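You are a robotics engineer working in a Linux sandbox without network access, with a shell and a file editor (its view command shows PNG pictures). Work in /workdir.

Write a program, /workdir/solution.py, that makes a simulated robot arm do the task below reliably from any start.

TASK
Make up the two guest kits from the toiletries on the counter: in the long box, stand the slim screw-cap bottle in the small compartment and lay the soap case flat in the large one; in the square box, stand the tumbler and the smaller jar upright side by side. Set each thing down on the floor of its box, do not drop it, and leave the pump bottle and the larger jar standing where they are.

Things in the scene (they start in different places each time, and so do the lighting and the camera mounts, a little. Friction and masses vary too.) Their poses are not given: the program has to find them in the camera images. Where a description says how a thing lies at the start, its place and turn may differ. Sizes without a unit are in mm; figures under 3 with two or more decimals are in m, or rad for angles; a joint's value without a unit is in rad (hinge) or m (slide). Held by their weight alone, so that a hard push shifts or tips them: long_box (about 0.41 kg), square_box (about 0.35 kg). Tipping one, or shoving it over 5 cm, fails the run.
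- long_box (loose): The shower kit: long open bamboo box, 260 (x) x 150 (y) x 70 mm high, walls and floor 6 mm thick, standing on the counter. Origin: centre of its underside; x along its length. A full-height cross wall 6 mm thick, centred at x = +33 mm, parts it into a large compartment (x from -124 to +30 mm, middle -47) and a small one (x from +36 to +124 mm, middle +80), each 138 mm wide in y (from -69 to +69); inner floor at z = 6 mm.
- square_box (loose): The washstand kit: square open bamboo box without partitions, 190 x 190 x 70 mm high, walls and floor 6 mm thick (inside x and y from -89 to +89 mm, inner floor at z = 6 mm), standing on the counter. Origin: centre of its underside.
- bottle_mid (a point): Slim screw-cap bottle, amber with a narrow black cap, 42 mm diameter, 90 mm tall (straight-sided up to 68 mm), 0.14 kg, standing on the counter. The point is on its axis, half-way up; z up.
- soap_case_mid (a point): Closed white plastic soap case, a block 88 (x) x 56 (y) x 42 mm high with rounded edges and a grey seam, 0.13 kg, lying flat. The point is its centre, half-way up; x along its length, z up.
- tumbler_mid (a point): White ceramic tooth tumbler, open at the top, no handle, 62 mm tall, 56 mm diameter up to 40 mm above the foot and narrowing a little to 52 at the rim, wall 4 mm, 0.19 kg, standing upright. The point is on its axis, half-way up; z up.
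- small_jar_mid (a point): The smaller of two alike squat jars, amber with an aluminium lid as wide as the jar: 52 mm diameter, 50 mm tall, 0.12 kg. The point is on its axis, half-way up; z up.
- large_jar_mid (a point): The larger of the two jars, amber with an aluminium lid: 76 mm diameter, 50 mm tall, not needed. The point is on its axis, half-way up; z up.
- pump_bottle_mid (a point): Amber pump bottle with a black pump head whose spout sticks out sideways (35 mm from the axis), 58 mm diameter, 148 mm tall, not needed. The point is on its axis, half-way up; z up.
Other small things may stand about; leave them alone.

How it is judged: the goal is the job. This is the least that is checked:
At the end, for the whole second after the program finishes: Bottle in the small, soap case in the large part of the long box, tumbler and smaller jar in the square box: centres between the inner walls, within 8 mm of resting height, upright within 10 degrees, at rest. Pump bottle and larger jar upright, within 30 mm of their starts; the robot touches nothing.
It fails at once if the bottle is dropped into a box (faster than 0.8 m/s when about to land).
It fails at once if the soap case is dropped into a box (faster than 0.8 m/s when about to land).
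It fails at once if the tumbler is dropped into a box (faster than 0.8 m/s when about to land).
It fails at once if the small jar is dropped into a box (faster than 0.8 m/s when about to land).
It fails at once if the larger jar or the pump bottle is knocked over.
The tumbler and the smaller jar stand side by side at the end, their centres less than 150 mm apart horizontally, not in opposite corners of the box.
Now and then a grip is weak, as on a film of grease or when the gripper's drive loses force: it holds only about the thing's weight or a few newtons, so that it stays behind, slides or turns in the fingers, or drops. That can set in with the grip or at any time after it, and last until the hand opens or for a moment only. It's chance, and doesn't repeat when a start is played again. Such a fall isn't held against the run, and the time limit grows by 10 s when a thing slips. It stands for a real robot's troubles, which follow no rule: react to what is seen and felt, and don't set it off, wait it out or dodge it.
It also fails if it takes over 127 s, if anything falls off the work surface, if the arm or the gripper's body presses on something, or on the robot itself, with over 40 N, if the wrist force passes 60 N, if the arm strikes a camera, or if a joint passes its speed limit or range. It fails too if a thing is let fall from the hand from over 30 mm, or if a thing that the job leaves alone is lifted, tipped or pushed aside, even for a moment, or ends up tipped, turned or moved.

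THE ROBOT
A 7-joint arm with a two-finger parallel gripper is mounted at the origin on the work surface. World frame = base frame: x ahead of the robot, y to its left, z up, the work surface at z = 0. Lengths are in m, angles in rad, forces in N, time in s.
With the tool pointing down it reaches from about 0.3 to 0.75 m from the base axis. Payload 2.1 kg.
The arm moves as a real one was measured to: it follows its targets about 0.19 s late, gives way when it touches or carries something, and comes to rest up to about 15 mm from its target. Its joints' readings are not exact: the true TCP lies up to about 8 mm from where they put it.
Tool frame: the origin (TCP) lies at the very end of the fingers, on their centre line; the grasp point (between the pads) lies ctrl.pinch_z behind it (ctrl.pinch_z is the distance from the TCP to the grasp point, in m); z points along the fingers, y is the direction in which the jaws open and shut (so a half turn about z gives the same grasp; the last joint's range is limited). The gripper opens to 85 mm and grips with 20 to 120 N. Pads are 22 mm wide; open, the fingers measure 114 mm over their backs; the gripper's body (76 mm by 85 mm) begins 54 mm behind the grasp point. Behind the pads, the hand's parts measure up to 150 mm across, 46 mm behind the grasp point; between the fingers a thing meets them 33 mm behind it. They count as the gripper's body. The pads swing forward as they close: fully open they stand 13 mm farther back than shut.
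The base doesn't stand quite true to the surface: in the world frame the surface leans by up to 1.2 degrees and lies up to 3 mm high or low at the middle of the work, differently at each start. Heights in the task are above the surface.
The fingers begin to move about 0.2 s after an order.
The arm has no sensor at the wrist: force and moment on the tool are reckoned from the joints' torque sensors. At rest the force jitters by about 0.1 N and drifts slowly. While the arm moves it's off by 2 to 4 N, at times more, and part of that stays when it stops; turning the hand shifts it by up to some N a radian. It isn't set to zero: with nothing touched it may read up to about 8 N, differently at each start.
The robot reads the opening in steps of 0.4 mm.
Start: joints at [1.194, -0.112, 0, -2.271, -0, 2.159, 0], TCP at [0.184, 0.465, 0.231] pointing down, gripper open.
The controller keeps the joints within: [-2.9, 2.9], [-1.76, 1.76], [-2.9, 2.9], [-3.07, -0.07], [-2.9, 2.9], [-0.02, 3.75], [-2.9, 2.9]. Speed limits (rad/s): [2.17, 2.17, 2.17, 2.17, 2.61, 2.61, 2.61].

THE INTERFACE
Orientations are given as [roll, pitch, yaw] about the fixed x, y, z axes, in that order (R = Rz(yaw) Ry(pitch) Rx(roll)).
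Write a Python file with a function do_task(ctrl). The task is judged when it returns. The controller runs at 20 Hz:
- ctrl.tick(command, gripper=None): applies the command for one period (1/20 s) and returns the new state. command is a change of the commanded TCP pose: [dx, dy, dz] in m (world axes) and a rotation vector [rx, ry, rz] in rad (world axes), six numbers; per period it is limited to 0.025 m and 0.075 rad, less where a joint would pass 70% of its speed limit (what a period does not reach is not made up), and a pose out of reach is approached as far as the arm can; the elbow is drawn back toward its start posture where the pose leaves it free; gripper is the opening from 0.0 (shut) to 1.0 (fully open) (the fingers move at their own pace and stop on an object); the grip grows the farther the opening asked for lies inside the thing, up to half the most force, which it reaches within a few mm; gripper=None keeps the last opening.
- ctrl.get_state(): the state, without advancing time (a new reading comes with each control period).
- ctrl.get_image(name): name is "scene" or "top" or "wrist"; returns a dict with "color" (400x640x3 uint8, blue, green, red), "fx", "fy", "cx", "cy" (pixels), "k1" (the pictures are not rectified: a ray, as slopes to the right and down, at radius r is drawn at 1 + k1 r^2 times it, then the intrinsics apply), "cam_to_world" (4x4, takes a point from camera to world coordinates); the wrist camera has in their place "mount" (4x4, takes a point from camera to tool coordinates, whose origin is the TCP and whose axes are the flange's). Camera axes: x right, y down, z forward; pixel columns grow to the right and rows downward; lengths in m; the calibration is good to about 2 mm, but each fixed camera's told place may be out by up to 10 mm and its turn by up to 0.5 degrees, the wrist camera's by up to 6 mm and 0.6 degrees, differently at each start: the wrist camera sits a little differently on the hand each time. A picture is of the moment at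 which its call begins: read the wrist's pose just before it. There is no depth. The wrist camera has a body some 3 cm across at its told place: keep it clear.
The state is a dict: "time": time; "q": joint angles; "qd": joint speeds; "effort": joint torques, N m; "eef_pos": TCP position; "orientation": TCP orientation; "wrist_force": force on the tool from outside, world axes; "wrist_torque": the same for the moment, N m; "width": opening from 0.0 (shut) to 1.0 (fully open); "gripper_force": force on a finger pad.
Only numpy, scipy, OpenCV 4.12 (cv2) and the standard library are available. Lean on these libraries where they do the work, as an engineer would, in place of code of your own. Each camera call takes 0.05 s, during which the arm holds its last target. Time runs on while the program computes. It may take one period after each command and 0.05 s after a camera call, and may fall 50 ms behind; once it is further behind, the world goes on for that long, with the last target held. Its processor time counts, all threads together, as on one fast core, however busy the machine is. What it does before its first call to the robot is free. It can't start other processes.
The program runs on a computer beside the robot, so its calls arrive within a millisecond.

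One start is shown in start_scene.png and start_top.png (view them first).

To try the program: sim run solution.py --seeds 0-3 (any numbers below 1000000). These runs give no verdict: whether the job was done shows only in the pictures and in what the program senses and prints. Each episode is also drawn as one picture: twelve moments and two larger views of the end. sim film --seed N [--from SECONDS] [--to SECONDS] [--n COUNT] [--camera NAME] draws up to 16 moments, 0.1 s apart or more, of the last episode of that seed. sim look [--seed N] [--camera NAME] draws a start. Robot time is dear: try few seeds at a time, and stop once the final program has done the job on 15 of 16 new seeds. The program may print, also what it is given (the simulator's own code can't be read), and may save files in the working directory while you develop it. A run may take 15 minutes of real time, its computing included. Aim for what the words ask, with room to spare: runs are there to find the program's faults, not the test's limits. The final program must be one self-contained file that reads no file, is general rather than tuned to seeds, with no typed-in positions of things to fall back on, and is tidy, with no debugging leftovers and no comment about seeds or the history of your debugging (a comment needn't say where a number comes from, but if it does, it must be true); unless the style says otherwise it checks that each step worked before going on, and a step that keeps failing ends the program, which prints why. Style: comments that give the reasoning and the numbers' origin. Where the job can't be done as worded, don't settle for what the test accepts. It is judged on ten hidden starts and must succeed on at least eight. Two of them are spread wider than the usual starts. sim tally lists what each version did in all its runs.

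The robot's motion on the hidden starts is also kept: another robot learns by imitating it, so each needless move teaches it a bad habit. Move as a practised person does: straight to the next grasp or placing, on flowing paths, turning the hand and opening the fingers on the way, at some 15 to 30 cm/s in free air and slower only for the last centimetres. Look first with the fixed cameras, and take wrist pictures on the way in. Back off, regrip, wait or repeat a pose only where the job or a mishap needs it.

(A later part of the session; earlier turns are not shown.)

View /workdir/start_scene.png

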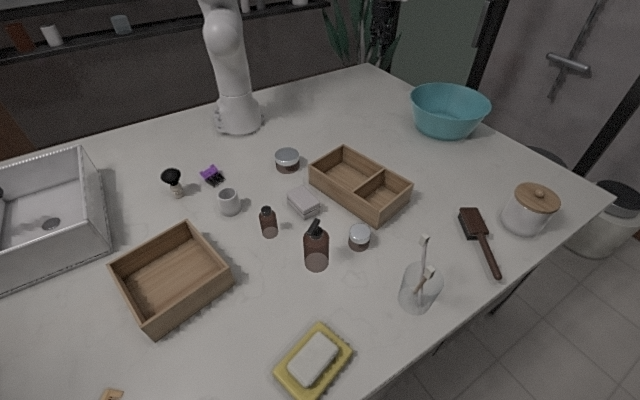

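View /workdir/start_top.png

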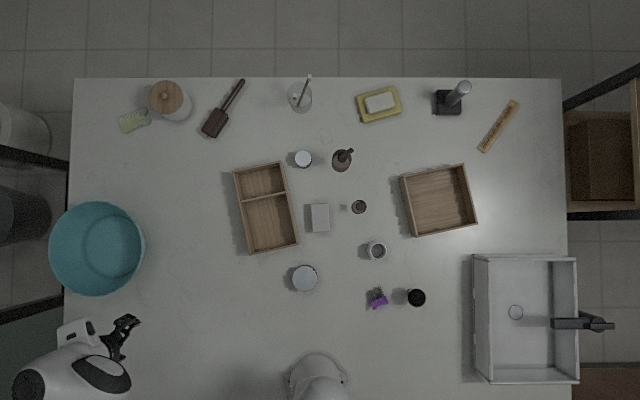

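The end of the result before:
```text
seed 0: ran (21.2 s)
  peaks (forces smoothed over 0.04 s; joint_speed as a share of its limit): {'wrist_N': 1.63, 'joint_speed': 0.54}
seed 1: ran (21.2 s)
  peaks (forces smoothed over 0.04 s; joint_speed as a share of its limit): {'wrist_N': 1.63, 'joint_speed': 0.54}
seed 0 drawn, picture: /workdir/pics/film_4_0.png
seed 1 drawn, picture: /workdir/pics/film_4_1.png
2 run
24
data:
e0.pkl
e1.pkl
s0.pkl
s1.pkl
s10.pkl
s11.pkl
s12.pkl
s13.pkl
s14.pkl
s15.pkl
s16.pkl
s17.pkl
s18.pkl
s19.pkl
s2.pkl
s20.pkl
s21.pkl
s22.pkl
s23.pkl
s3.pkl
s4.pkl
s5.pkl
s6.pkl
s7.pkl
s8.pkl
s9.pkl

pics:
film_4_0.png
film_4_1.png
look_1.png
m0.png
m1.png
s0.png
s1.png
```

```bash
cd /workdir; python3 -c "
import pickle,cv2,numpy as np
np.set_printoptions(precision=4,suppress=True,linewidth=200)
d=pickle.load(open('data/e0.pkl','rb'))
W=[w[1]['color'] for w in d['W']]
cv2.imwrite('pics/w.png',np.vstack([np.hstack(W[i*3:i*3+3] if i<3 else [W[9],W[9]*0,W[9]*0]) for i in range(4)]))
for k in (0,1):
  d=pickle.load(open(f'data/e{k}.pkl','rb'))
  for p,g,s in d['log'][::(4 if k==0 else 10)]:
    print('%.2f'%s['time'],p,(s['eef_pos']-p[:3])*1000,s['orientation'],g,'%.3f'%s['width'],'%.1f'%s['gripper_force'],s['wrist_force'].round(1))
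"
```

View /workdir/pics/w.png

View /workdir/pics/film_4_0.png

```text
0.30 [0.1836 0.4639 0.2299 1.1939] [-0.0051  0.0108  0.0074] [3.1416 0.0029 1.194 ] 1 0.999 0.0 [ 2.4  3.3 -5.5]
0.50 [0.1851 0.4615 0.2299 1.1879] [-1.5045  2.356  -0.0076] [3.1416 0.0029 1.1941] 1 0.999 0.0 [ 2.4  3.2 -5.4]
0.70 [0.1914 0.4516 0.2299 1.1622] [-6.9163 11.0578 -0.8903] [-3.1413  0.0049  1.1912] 1 0.999 0.0 [ 1.9  3.6 -5.4]
0.90 [0.2048 0.4307 0.2299 1.1086] [-12.5099  24.0783  -4.1636] [-3.1401  0.0125  1.1673] 1 0.999 0.0 [ 2.2  4.6 -5.7]
1.10 [0.2256 0.3981 0.2299 1.0248] [-17.7774  36.9969  -5.7428] [-3.137   0.0186  1.1109] 1 0.999 0.0 [ 2.4  4.2 -6.2]
1.30 [0.2533 0.3548 0.2299 0.9132] [-22.5289  47.7761  -4.9519] [-3.1335  0.0204  1.0239] 1 0.999 0.0 [ 2.2  3.7 -5. ]
1.50 [0.2863 0.3031 0.2299 0.7801] [-25.2484  54.8364  -4.0187] [-3.1346  0.0194  0.9109] 1 0.999 0.0 [ 3.6  4.5 -6.3]
1.70 [0.3225 0.2464 0.23   0.6343] [-26.5526  57.9826  -3.4819] [-3.1354  0.0157  0.7773] 1 0.999 0.0 [ 3.7  2.9 -6.2]
1.95 [0.3594 0.1887 0.23   0.4858] [-22.4475  48.0633  -2.8335] [-3.1328  0.0094  0.6111] 1 0.999 0.0 [ 6.2  2.9 -6.5]
2.15 [0.3943 0.1341 0.23   0.3451] [-29.4519  53.8918  -3.1389] [-3.133   0.0081  0.4846] 1 0.999 0.0 [ 6.   2.8 -7.1]
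2.40 [0.4249 0.0862 0.23   0.2219] [-25.9473  32.4812  -1.8244] [-3.1259  0.0048  0.3085] 1 0.999 0.0 [ 7.1 -0.8 -6.9]
2.60 [0.4493 0.048  0.23   0.1236] [-29.8853  34.1918  -0.0335] [-3.1266  0.0029  0.2131] 1 0.999 0.0 [ 7.4 -0.1 -6.3]
2.80 [0.4664 0.0213 0.23   0.0548] [-25.4964  25.3809   0.163 ] [-3.1384  0.0044  0.127 ] 1 0.999 0.0 [ 7.4 -1.5 -6.1]
3.05 [0.4761 0.0061 0.23   0.0158] [-15.8178   9.445   -0.9433] [3.1324 0.0076 0.0498] 1 0.999 0.0 [ 9.1 -1.3 -6.7]
3.25 [0.4797 0.0005 0.23   0.0014] [-11.2145   4.0565  -1.7274] [3.1317 0.0092 0.0163] 1 0.999 0.0 [ 8.4 -2.3 -5.7]
3.45 [0.48 0.   0.23 0.  ] [-7.4693 -1.0561 -1.896 ] [ 3.1311  0.0095 -0.0026] None 0.999 0.0 [ 7.  -2.2 -5.8]
3.65 [0.48 0.   0.23 0.  ] [-6.6915 -0.9034 -1.8688] [ 3.1301  0.0096 -0.0068] None 0.999 0.0 [ 6.7 -1.8 -6. ]
3.85 [0.48 0.   0.23 0.  ] [-6.6711 -0.3564 -1.6426] [ 3.1297  0.0093 -0.0079] None 0.999 0.0 [ 6.7 -2.  -6. ]
4.05 [0.48 0.   0.23 0.  ] [-6.7004 -0.5266 -1.507 ] [ 3.1295  0.0093 -0.0083] None 0.999 0.0 [ 6.6 -1.8 -6.1]
4.25 [0.48 0.   0.23 0.  ] [-6.7575 -0.6493 -1.5167] [ 3.1293  0.0096 -0.0085] None 0.999 0.0 [ 6.8 -1.7 -6. ]
4.50 [0.48 0.   0.23 0.  ] [-6.8095 -0.6675 -1.5142] [ 3.1291  0.0098 -0.0085] 0.75 0.999 0.0 [ 6.8 -1.8 -6. ]
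4.70 [0.48 0.   0.23 0.  ] [-6.8521 -0.7309 -1.5406] [ 3.1289  0.01   -0.0086] 0.75 0.933 0.0 [ 6.7 -1.7 -6. ]
4.90 [0.48 0.   0.23 0.  ] [-6.8759 -0.6874 -1.5305] [ 3.1288  0.0101 -0.0085] 0.75 0.748 0.0 [ 6.7 -1.8 -6.1]
5.10 [0.48 0.   0.23 0.  ] [-6.9156 -0.7524 -1.5351] [ 3.1286  0.0103 -0.0086] 0.75 0.748 0.0 [ 6.7 -1.9 -6.1]
5.30 [0.48 0.   0.23 0.  ] [-6.938  -0.7688 -1.5184] [ 3.1285  0.0104 -0.0086] 0.75 0.748 0.0 [ 6.7 -1.8 -6.2]
5.50 [0.48 0.   0.23 0.  ] [-6.9527 -0.8037 -1.5118] [ 3.1284  0.0104 -0.0087] 0.75 0.748 0.0 [ 6.6 -1.9 -6.2]
5.75 [0.48 0.   0.23 0.  ] [-6.9793 -0.8424 -1.5234] [ 3.1282  0.0106 -0.0087] 0.5 0.748 0.0 [ 6.7 -1.9 -6.1]
5.95 [0.48 0.   0.23 0.  ] [-7.0084 -0.8875 -1.5232] [ 3.1281  0.0106 -0.0087] 0.5 0.682 0.0 [ 6.8 -1.9 -6.3]
6.15 [0.48 0.   0.23 0.  ] [-7.006  -0.8502 -1.5222] [ 3.1281  0.0107 -0.0088] 0.5 0.501 0.0 [ 6.8 -1.8 -6.2]
6.35 [0.48 0.   0.23 0.  ] [-7.0181 -0.8695 -1.5289] [ 3.128   0.0108 -0.0087] 0.5 0.501 0.0 [ 6.8 -1.8 -6.1]
6.55 [0.48 0.   0.23 0.  ] [-7.03   -0.9161 -1.5247] [ 3.1279  0.0108 -0.0088] 0.5 0.501 0.0 [ 6.8 -1.8 -6.2]
6.75 [0.48 0.   0.23 0.  ] [-7.0306 -0.896  -1.5049] [ 3.1278  0.0108 -0.0088] 0.5 0.501 0.0 [ 6.8 -1.7 -6.1]
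7.00 [0.48 0.   0.23 0.  ] [-7.0509 -0.9004 -1.5142] [ 3.1278  0.0109 -0.0088] 0 0.501 0.0 [ 6.7 -1.6 -6.2]
7.20 [0.48 0.   0.23 0.  ] [-7.0504 -0.9345 -1.4964] [ 3.1277  0.0109 -0.0088] 0 0.432 0.0 [ 6.8 -1.6 -6.3]
7.40 [0.48 0.   0.23 0.  ] [-7.0661 -0.9254 -1.521 ] [ 3.1276  0.011  -0.0088] 0 0.082 0.0 [ 6.8 -1.8 -6.2]
7.60 [0.48 0.   0.23 0.  ] [-7.0905 -0.9474 -1.5395] [ 3.1276  0.0111 -0.0088] 0 0.000 0.0 [ 6.8 -1.8 -6.2]
7.80 [0.48 0.   0.23 0.  ] [-7.0815 -0.9817 -1.5253] [ 3.1275  0.011  -0.0089] 0 0.000 0.0 [ 7.  -1.6 -6.3]
8.00 [0.48 0.   0.23 0.  ] [-7.087  -0.9748 -1.5115] [ 3.1275  0.011  -0.0089] 0 0.000 0.0 [ 6.9 -1.6 -6.2]
8.25 [0.48   0.     0.23   0.0002] [-7.0912 -0.9921 -1.5143] [ 3.1275  0.0111 -0.0089] 1 0.000 0.0 [ 6.9 -1.7 -6.1]
8.45 [0.48   0.     0.23   0.0241] [-7.094  -0.9932 -1.5202] [ 3.1274  0.0111 -0.0063] 1 0.070 0.0 [ 6.9 -1.6 -6. ]
8.65 [0.48   0.     0.23   0.1184] [-7.0958 -1.0025 -1.5391] [3.1275 0.0116 0.0265] 1 0.419 0.0 [ 6.9 -1.7 -6. ]
8.85 [0.48   0.     0.23   0.2965] [-7.1037 -1.0164 -1.5518] [3.1288 0.013  0.1264] 1 0.764 0.0 [ 7.1 -0.6 -6. ]
9.05 [0.48   0.     0.23   0.5422] [-7.0948 -1.0034 -1.5355] [3.1313 0.015  0.3048] 1 0.999 0.0 [ 5.6 -0.7 -6.5]
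9.25 [0.48   0.     0.23   0.8202] [-7.0924 -1.0228 -1.536 ] [3.1352 0.0171 0.546 ] 1 0.999 0.0 [ 5.4  1.3 -5.2]
9.45 [0.48   0.     0.23   1.0872] [-7.0978 -1.7185 -1.5692] [3.1406 0.0176 0.816 ] 1 0.999 0.0 [ 3.8  2.7 -6.2]
9.65 [0.48   0.     0.23   1.3026] [-7.1153 -1.7709 -1.6527] [-3.137   0.0157  1.0743] 1 0.999 0.0 [ 2.1  2.4 -5.7]
9.85 [0.48   0.     0.23   1.4392] [-7.1333 -1.3362 -1.7261] [-3.1334  0.0132  1.2824] 1 0.999 0.0 [ 1.8  3.3 -5. ]
10.05 [0.48   0.     0.23   1.4944] [-7.1234 -1.202  -1.7184] [-3.1317  0.0116  1.4151] 1 0.999 0.0 [-0.6  3.3 -5.1]
10.25 [0.48 0.   0.23 1.5 ] [-7.1418 -1.1774 -1.7453] [-3.1309  0.011   1.4722] None 0.999 0.0 [-0.   3.5 -5.1]
10.45 [0.48 0.   0.23 1.5 ] [-7.1473 -1.1998 -1.7713] [-3.1307  0.0109  1.4854] None 0.999 0.0 [-0.   3.5 -5.1]
10.65 [0.48 0.   0.23 1.5 ] [-7.1581 -1.2001 -1.8024] [-3.1306  0.0109  1.488 ] None 0.999 0.0 [ 0.   3.6 -5. ]
10.85 [0.48 0.   0.23 1.5 ] [-7.1413 -1.1814 -1.8031] [-3.1307  0.0109  1.4889] None 0.999 0.0 [-0.   3.6 -5. ]
11.10 [ 0.4801 -0.0001  0.23    1.4974] [-7.2168 -0.6748 -1.7342] [-3.1307  0.011   1.4899] 1 0.999 0.0 [-0.1  3.3 -5.2]
11.30 [ 0.4808 -0.0011  0.2294  1.4702] [-7.9224  0.5909 -1.2985] [-3.1305  0.0109  1.4898] 1 0.999 0.0 [-0.4  3.4 -5.4]
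11.50 [ 0.4827 -0.0039  0.2281  1.3958] [-9.7237  1.6531 -0.4253] [-3.1293  0.0087  1.4714] 1 0.999 0.0 [-0.4  3.8 -5.8]
11.70 [ 0.4861 -0.0088  0.2256  1.2631] [-11.7653   3.2024   0.9469] [-3.1291  0.0092  1.3965] 1 0.999 0.0 [ 0.5  4.2 -5.6]
11.90 [ 0.4911 -0.0159  0.2221  1.0708] [-13.4567   5.3992   2.2342] [-3.1312  0.0108  1.2623] 1 0.999 0.0 [ 2.6  4.  -6. ]
12.10 [ 0.4975 -0.025   0.2175  0.8253] [-14.9567   7.2409   3.3077] [-3.1343  0.0127  1.0693] 1 0.999 0.0 [ 2.6  3.6 -5.6]
12.30 [ 0.5049 -0.0356  0.2122  0.5391] [-16.1257   8.5345   4.1828] [-3.1385  0.0142  0.8243] 1 0.999 0.0 [ 3.3  4.  -5.9]
12.50 [ 0.513  -0.0471  0.2065  0.2291] [-16.879    9.2622   4.7555] [3.1396 0.0147 0.5413] 1 0.999 0.0 [ 7.3  2.  -5.5]
12.70 [ 0.5211 -0.0587  0.2006 -0.0859] [-17.1739   9.4802   4.949 ] [3.1345 0.0138 0.2445] 1 0.999 0.0 [ 7.1  0.3 -5.9]
12.90 [ 0.5289 -0.0699  0.1951 -0.3863] [-16.926    9.5511   4.7394] [ 3.13    0.0117 -0.0545] 1 0.999 0.0 [ 7.5 -2.7 -5.8]
13.10 [ 0.5358 -0.0798  0.1901 -0.654 ] [-16.1245   9.5404   4.1261] [ 3.1263  0.0086 -0.3465] 1 0.999 0.0 [ 7.9 -3.7 -5.9]
13.30 [ 0.5416 -0.0879  0.186  -0.8742] [-14.8679   8.9965   3.1699] [ 3.1239  0.0053 -0.6089] 1 0.999 0.0 [ 6.4 -7.4 -6.2]
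13.50 [ 0.5458 -0.094   0.183  -1.0371] [-13.4659   7.2224   1.983 ] [ 3.1222  0.0025 -0.8255] 1 0.999 0.0 [ 5.1 -6.7 -5.5]
13.70 [ 0.5484 -0.0978  0.1811 -1.1399] [-11.868    5.2385   0.8138] [ 3.1212  0.0002 -0.986 ] 1 0.999 0.0 [ 5.5 -9.1 -6.2]
13.90 [ 0.5497 -0.0996  0.1802 -1.1886] [-10.3229   3.6054  -0.2259] [ 3.1206 -0.0012 -1.0876] 1 0.999 0.0 [ 4.5 -7.8 -5.5]
14.10 [ 0.55   -0.1     0.18   -1.1999] [-9.1674  2.1538 -0.8878] [ 3.1203 -0.0021 -1.1375] 1 0.999 0.0 [ 3.8 -8.2 -5.5]
14.30 [ 0.55 -0.1   0.18 -1.2 ] [-8.7589  1.1992 -1.0385] [ 3.1204 -0.0026 -1.1528] None 0.999 0.0 [ 3.7 -8.3 -5.5]
14.50 [ 0.55 -0.1   0.18 -1.2 ] [-8.7721  0.5829 -0.9429] [ 3.1206 -0.0028 -1.1561] None 0.999 0.0 [ 3.8 -8.5 -5.5]
14.70 [ 0.55 -0.1   0.18 -1.2 ] [-8.8703  0.0234 -0.9449] [ 3.1206 -0.0028 -1.1572] None 0.999 0.0 [ 3.9 -8.7 -5.8]
14.95 [ 0.55   -0.1     0.1801 -1.2   ] [-8.9324 -0.2924 -1.0321] [ 3.1207 -0.0025 -1.1579] 1 0.999 0.0 [ 3.9 -8.7 -5.9]
15.15 [ 0.55   -0.1     0.1872 -1.2   ] [-8.5918 -0.2532 -7.9069] [ 3.1215 -0.0027 -1.1579] 1 0.999 0.0 [ 3.4 -8.9 -6.1]
15.35 [ 0.55   -0.1     0.2085 -1.2   ] [ -3.7721  -0.9567 -24.4859] [ 3.1305 -0.0083 -1.1582] 1 0.999 0.0 [ 3.9 -9.6 -6.8]
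15.55 [ 0.55   -0.1     0.2335 -1.2   ] [  1.9782  -1.7886 -33.7361] [ 3.1374 -0.0119 -1.1588] 1 0.999 0.0 [  4.1 -10.4  -7.6]
15.75 [ 0.55   -0.1     0.2481 -1.2   ] [  3.432   -1.7656 -22.3288] [ 3.1415 -0.0125 -1.1595] 1 0.999 0.0 [ 5.8 -9.  -6. ]
15.95 [ 0.55 -0.1   0.25 -1.2 ] [ 2.912  -1.4348 -7.2737] [-3.1376 -0.0136 -1.1598] None 0.999 0.0 [ 4.2 -8.1 -5.8]
16.15 [ 0.55 -0.1   0.25 -1.2 ] [ 2.3202 -1.2224 -5.4664] [-3.1383 -0.0128 -1.1597] None 0.999 0.0 [ 4.3 -8.2 -6.5]
16.35 [ 0.55 -0.1   0.25 -1.2 ] [ 2.1499 -1.1687 -5.5338] [-3.1388 -0.0124 -1.1596] None 0.999 0.0 [ 4.2 -8.2 -6.2]
16.55 [ 0.55 -0.1   0.25 -1.2 ] [ 2.1283 -1.1748 -5.5374] [-3.1388 -0.0122 -1.1597] None 0.999 0.0 [ 4.3 -8.1 -6.4]
16.75 [ 0.55 -0.1   0.25 -1.2 ] [ 2.1236 -1.1637 -5.5424] [-3.1387 -0.0121 -1.1598] None 0.999 0.0 [ 4.3 -8.1 -6.4]
16.95 [ 0.55 -0.1   0.25 -1.2 ] [ 2.1483 -1.1441 -5.5255] [-3.1386 -0.0121 -1.1598] 1 0.999 0.0 [ 4.4 -8.3 -6.4]
17.15 [ 0.55   -0.1     0.2492 -1.2   ] [ 2.1374 -1.103  -4.7465] [-3.1386 -0.012  -1.1597] 1 0.999 0.0 [ 4.3 -8.4 -6.4]
17.35 [ 0.55   -0.1     0.2461 -1.2   ] [ 2.1462 -1.095  -1.6002] [-3.1386 -0.0119 -1.1598] 1 0.999 0.0 [ 4.4 -8.3 -6.4]
17.55 [ 0.55   -0.1     0.2401 -1.2   ] [ 1.897  -1.071   3.9755] [-3.1392 -0.0115 -1.1598] 1 0.999 0.0 [ 4.4 -8.5 -6.4]
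17.75 [ 0.55   -0.1     0.2319 -1.2   ] [-0.4577 -0.6852  7.7524] [ 3.1367 -0.0066 -1.1599] 1 0.999 0.0 [ 3.6 -8.  -6.2]
17.95 [ 0.55   -0.1     0.2227 -1.2   ] [-3.5512 -0.1963  9.1869] [ 3.1252  0.0007 -1.1599] 1 0.999 0.0 [ 4.6 -8.5 -5.8]
18.15 [ 0.55   -0.1     0.2138 -1.2   ] [-4.0237 -0.1697  8.8446] [ 3.1223  0.0024 -1.1599] 1 0.999 0.0 [ 5.4 -8.7 -5.5]
18.35 [ 0.55   -0.1     0.2066 -1.2   ] [-4.0191 -0.2078  6.9206] [ 3.1215  0.0027 -1.1598] 1 0.999 0.0 [  4.8 -10.2  -6.4]
18.55 [ 0.55  -0.1    0.202 -1.2  ] [-4.0309 -0.2475  4.3873] [ 3.1212  0.0027 -1.1598] 1 0.999 0.0 [ 5.1 -9.9 -5. ]
18.75 [ 0.55   -0.1     0.2002 -1.2   ] [-4.0743 -0.2527  1.9478] [ 3.121   0.0028 -1.1598] 1 0.999 0.0 [ 4.4 -9.7 -5.9]
18.95 [ 0.55 -0.1   0.2  -1.2 ] [-4.0638 -0.2133  0.6389] [ 3.1212  0.0027 -1.1598] None 0.999 0.0 [  5.  -10.   -5.9]
19.15 [ 0.55 -0.1   0.2  -1.2 ] [-4.0347 -0.2092  0.5696] [ 3.1214  0.0027 -1.1598] None 0.999 0.0 [  5.1 -10.   -5.8]
19.35 [ 0.55 -0.1   0.2  -1.2 ] [-3.9929 -0.2077  0.5994] [ 3.1215  0.0027 -1.1599] None 0.999 0.0 [ 4.9 -9.9 -5.8]
19.55 [ 0.55 -0.1   0.2  -1.2 ] [-4.0026 -0.2066  0.5942] [ 3.1216  0.0028 -1.1599] None 0.999 0.0 [ 4.9 -9.9 -5.9]
19.75 [ 0.55 -0.1   0.2  -1.2 ] [-3.9889 -0.1834  0.5992] [ 3.1216  0.0028 -1.1599] None 0.999 0.0 [ 5.  -9.9 -5.8]
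0.30 [0.1836 0.4639 0.2299 1.194 ] [-0.009   0.0293  0.0255] [-3.1416  0.0029  1.194 ] 1 0.999 0.0 [ 0.1 -4.2 -1.4]
0.80 [0.1972 0.4426 0.2299 1.1392] [-9.8727 17.3404 -2.3528] [-3.1408  0.0082  1.1833] 1 0.999 0.0 [-1.  -3.1 -1.8]
1.30 [0.2533 0.3548 0.2299 0.9132] [-22.5807  47.7754  -4.9123] [-3.1335  0.0203  1.0239] 1 0.999 0.0 [-0.8 -2.6 -0.2]
1.85 [0.341  0.2175 0.2299 0.5597] [-18.018   43.5301  -3.1102] [-3.1348  0.0118  0.6701] 1 0.999 0.0 [-1.5 -5.2 -1.9]
2.40 [0.4249 0.0862 0.23   0.2219] [-25.9464  32.4807  -1.7976] [-3.1259  0.0048  0.3085] 1 0.999 0.0 [-2.6 -4.5 -1.8]
2.95 [0.4721 0.0123 0.23   0.0318] [-17.8002  12.0538  -0.299 ] [3.1356 0.006  0.0732] 1 0.999 0.0 [-5.6 -4.4 -1.2]
3.45 [0.48 0.   0.23 0.  ] [-7.4356 -1.0537 -1.8735] [ 3.131   0.0094 -0.0026] None 0.999 0.0 [-5.6 -3.  -0.9]
3.95 [0.48 0.   0.23 0.  ] [-6.684  -0.4376 -1.5682] [ 3.1296  0.0093 -0.0082] None 0.999 0.0 [-5.2 -2.4 -1.7]
4.50 [0.48 0.   0.23 0.  ] [-6.8044 -0.684  -1.5253] [ 3.129   0.0098 -0.0086] 0.75 0.999 0.0 [-5.4 -2.3 -1.9]
5.00 [0.48 0.   0.23 0.  ] [-6.8835 -0.7305 -1.5389] [ 3.1287  0.0102 -0.0086] 0.75 0.748 0.0 [-5.5 -2.5 -1.9]
5.50 [0.48 0.   0.23 0.  ] [-6.9409 -0.8178 -1.5074] [ 3.1284  0.0104 -0.0088] 0.75 0.748 0.0 [-5.4 -2.4 -1.8]
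6.05 [0.48 0.   0.23 0.  ] [-6.9652 -0.8618 -1.479 ] [ 3.1281  0.0105 -0.0088] 0.5 0.514 0.0 [-5.6 -2.3 -1.8]
6.55 [0.48 0.   0.23 0.  ] [-7.0242 -0.9133 -1.509 ] [ 3.1279  0.0108 -0.0089] 0.5 0.501 0.0 [-5.6 -2.3 -1.8]
7.10 [0.48 0.   0.23 0.  ] [-7.0551 -0.9667 -1.5254] [ 3.1277  0.0109 -0.0089] 0 0.501 0.0 [-5.6 -2.4 -1.8]
7.60 [0.48 0.   0.23 0.  ] [-7.0676 -0.9583 -1.5426] [ 3.1276  0.011  -0.0089] 0 0.000 0.0 [-5.7 -2.4 -1.7]
8.10 [0.48 0.   0.23 0.  ] [-7.0725 -0.9883 -1.5088] [ 3.1275  0.011  -0.0089] 0 0.000 0.0 [-5.7 -2.5 -1.6]
8.65 [0.48   0.     0.23   0.1184] [-7.0823 -1.0154 -1.539 ] [3.1275 0.0116 0.0264] 1 0.419 0.0 [-5.8 -2.8 -1.2]
9.15 [0.48   0.     0.23   0.6798] [-7.0913 -1.0147 -1.5409] [3.133  0.0162 0.4193] 1 0.999 0.0 [-2.8 -5.3 -0.6]
9.65 [0.48   0.     0.23   1.3026] [-7.1104 -1.7674 -1.6568] [-3.137   0.0157  1.0743] 1 0.999 0.0 [ 0.3 -3.4 -0.5]
10.15 [0.48   0.     0.23   1.4998] [-7.1195 -1.1478 -1.7431] [-3.1312  0.0112  1.4519] 1 0.999 0.0 [ 1.5 -3.  -1.2]
10.65 [0.48 0.   0.23 1.5 ] [-7.1356 -1.1789 -1.7882] [-3.1307  0.0109  1.4881] None 0.999 0.0 [ 1.9 -2.9 -1.3]
11.20 [ 0.4803 -0.0004  0.2298  1.4886] [-7.4283 -0.0926 -1.5803] [-3.1307  0.0112  1.4905] 1 0.999 0.0 [ 2.2 -2.9 -1.5]
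11.70 [ 0.4861 -0.0088  0.2256  1.2631] [-11.7523   3.2098   0.9675] [-3.1291  0.0091  1.3965] 1 0.999 0.0 [ 1.2 -3.2 -2. ]
12.20 [ 0.5011 -0.0301  0.2149  0.6863] [-15.6      7.9361   3.7703] [-3.1362  0.0136  0.9526] 1 0.999 0.0 [-0.6 -3.6 -1.6]
12.70 [ 0.5211 -0.0587  0.2006 -0.0859] [-17.1801   9.4829   4.9542] [3.1346 0.0138 0.2445] 1 0.999 0.0 [-4.6 -3.3 -0.7]
13.20 [ 0.5389 -0.0841  0.1879 -0.7708] [-15.5467   9.407    3.6828] [ 3.1249  0.0069 -0.4826] 1 0.999 0.0 [-7.8 -1.9 -0.7]
13.70 [ 0.5484 -0.0978  0.1811 -1.1399] [-11.866    5.2521   0.8299] [ 3.1212  0.0002 -0.986 ] 1 0.999 0.0 [-7.   0.8 -1.7]
14.20 [ 0.55 -0.1   0.18 -1.2 ] [-8.8922  1.5894 -1.0364] [ 3.1203 -0.0024 -1.148 ] None 0.999 0.0 [-6.9  2.2 -1.5]
14.70 [ 0.55 -0.1   0.18 -1.2 ] [-8.8674  0.0081 -0.9242] [ 3.1206 -0.0028 -1.1573] None 0.999 0.0 [-7.2  2.4 -1.7]
15.25 [ 0.55   -0.1     0.1965 -1.2   ] [ -7.1722  -0.4189 -15.755 ] [ 3.1241 -0.0042 -1.158 ] 1 0.999 0.0 [-7.4  2.1 -2.9]
15.75 [ 0.55   -0.1     0.2481 -1.2   ] [  3.3886  -1.7864 -22.2858] [ 3.1414 -0.0125 -1.1596] 1 0.999 0.0 [-8.1  1.7 -1.5]
16.25 [ 0.55 -0.1   0.25 -1.2 ] [ 2.161  -1.1752 -5.4901] [-3.1387 -0.0125 -1.1596] None 0.999 0.0 [-8.7  0.7 -1.8]
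16.75 [ 0.55 -0.1   0.25 -1.2 ] [ 2.1012 -1.1452 -5.4857] [-3.1387 -0.0122 -1.1597] None 0.999 0.0 [-8.8  0.8 -1.5]
17.25 [ 0.55  -0.1    0.248 -1.2  ] [ 2.0985 -1.1082 -3.4867] [-3.1386 -0.012  -1.1598] 1 0.999 0.0 [-8.7  0.8 -1.6]
17.75 [ 0.55   -0.1     0.2319 -1.2   ] [-0.4547 -0.682   7.7678] [ 3.1367 -0.0066 -1.1599] 1 0.999 0.0 [-8.   1.8 -1.1]
18.25 [ 0.55   -0.1     0.2099 -1.2   ] [-4.0105 -0.1828  8.0328] [ 3.1219  0.0026 -1.1599] 1 0.999 0.0 [-6.9  0.4 -0.3]
18.75 [ 0.55   -0.1     0.2002 -1.2   ] [-4.0871 -0.2545  1.9517] [ 3.121   0.0028 -1.1598] 1 0.999 0.0 [-6.9  0.2 -0.9]
19.25 [ 0.55 -0.1   0.2  -1.2 ] [-4.0067 -0.2234  0.6124] [ 3.1215  0.0027 -1.1599] None 0.999 0.0 [-6.8 -0.2 -0.6]
19.75 [ 0.55 -0.1   0.2  -1.2 ] [-4.0075 -0.1913  0.5873] [ 3.1216  0.0028 -1.1599] None 0.999 0.0 [-6.9 -0.3 -0.7]
```

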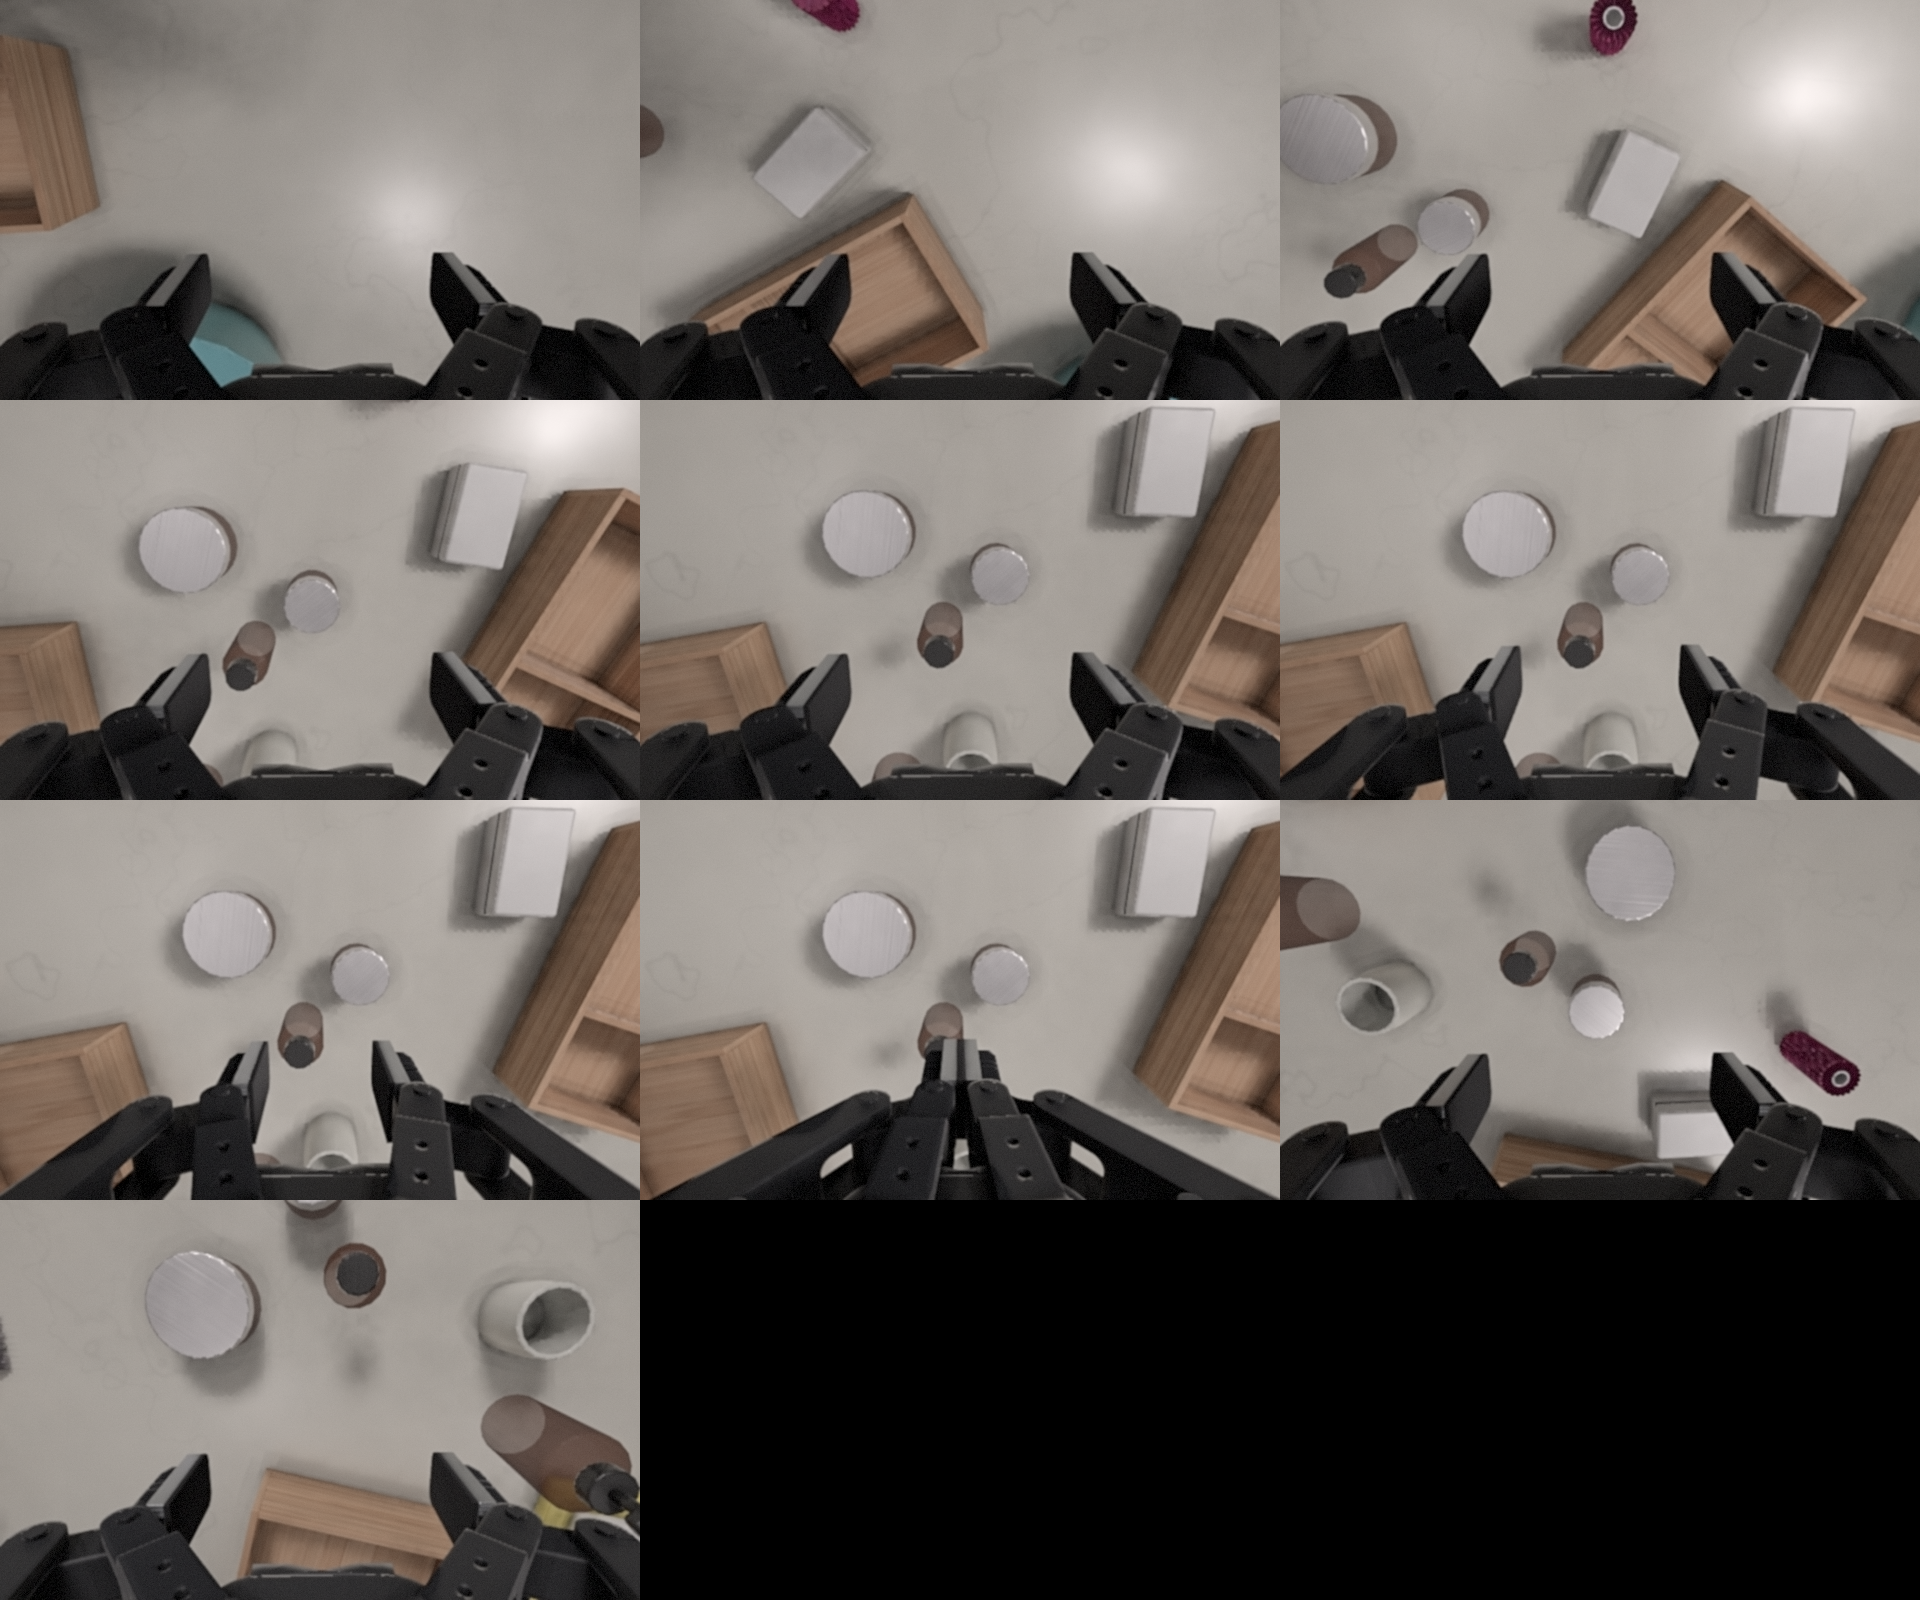

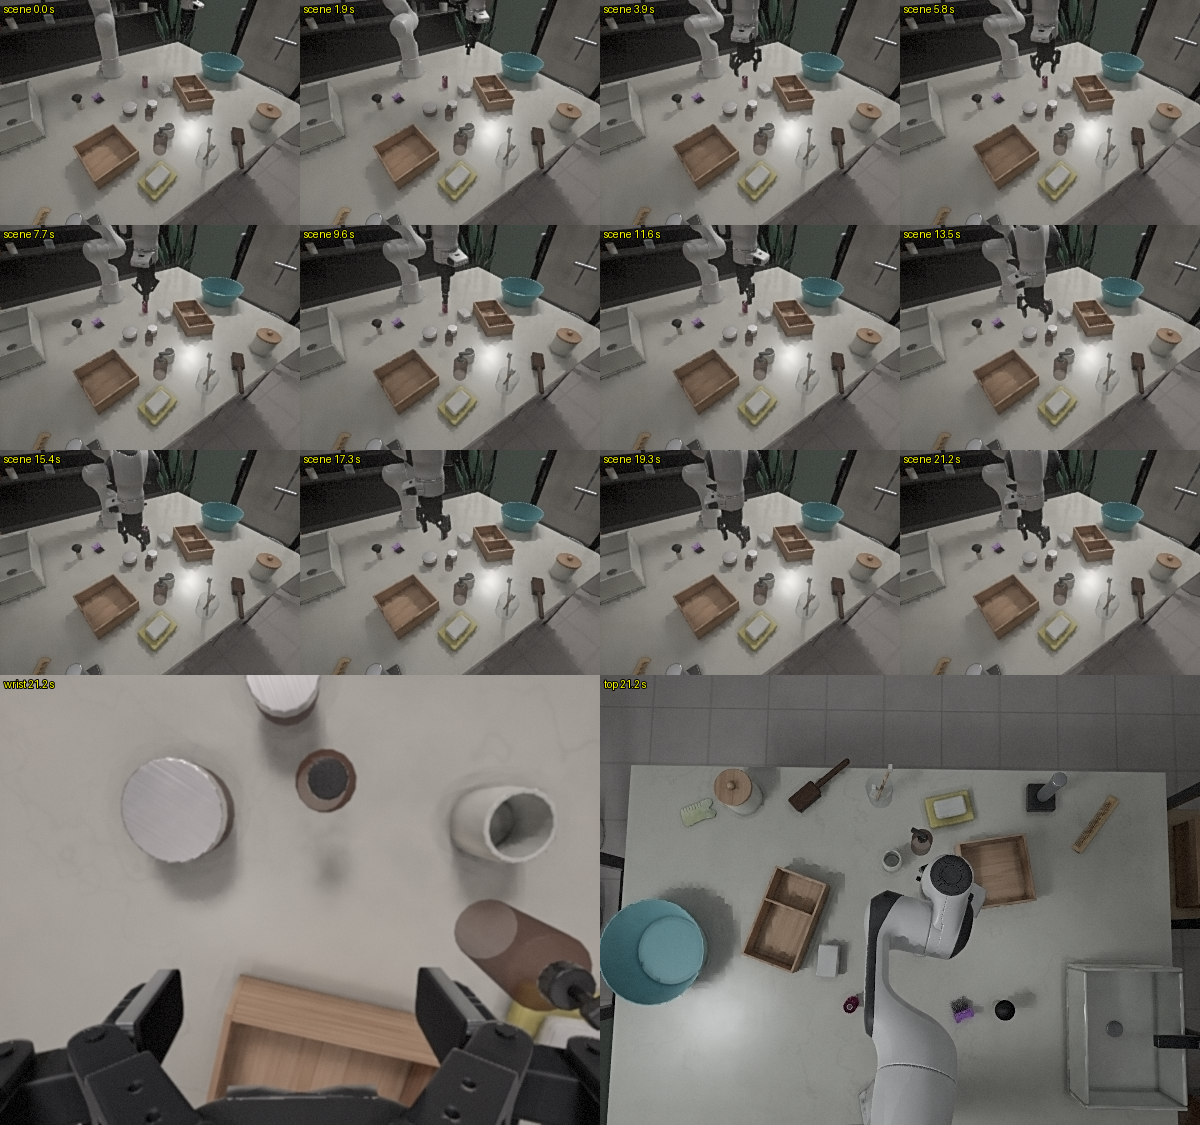

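```bash
cd /workdir; python3 -c "
import pickle,cv2,numpy as np
rows=[]
for s in (18,6):
  d=pickle.load(open(f'data/s{s}.pkl','rb'))
  r=[]
  for n,(y,x) in (('top',(120,240)),('scene',(130,220))):
    a,b=[i['color'].astype(np.float32) for i in d[n]]
    print(n,(a-b)[y:y+150,x:x+150].std((0,1))/1.414, (a-b).mean())
    m=((a+b)/2)[y:y+150,x:x+160]
    r.append(cv2.resize(np.clip(m*1.4,0,255).astype(np.uint8),None,fx=5,fy=5,interpolation=cv2.INTER_CUBIC))
  rows.append(np.hstack(r))
cv2.imwrite('pics/z.png',np.vstack(rows))
r=[]
for k in (0,1):
  d=pickle.load(open(f'data/e{k}.pkl','rb'))
  r.append(np.hstack([cv2.resize(d['W'][i][1]['color'][220:340,170:470],None,fx=3,fy=3,interpolation=cv2.INTER_CUBIC) for i in (0,6)]))
r.append(cv2.resize(d['W'][9][1]['color'][:300,20:620],None,fx=3,fy=3,interpolation=cv2.INTER_CUBIC))
cv2.imwrite('pics/z2.png',np.vstack(r))
"
```

View /workdir/pics/z.png

View /workdir/pics/z2.png

```text
top [2.0115733 2.0169284 2.0161073] -0.0030703126
scene [1.8711727 1.8720636 1.8659482] 0.00036979167
top [1.8961947 1.8963246 1.892404 ] -0.0016302083
scene [1.8005961 1.8025211 1.7959518] -0.0005533854
```

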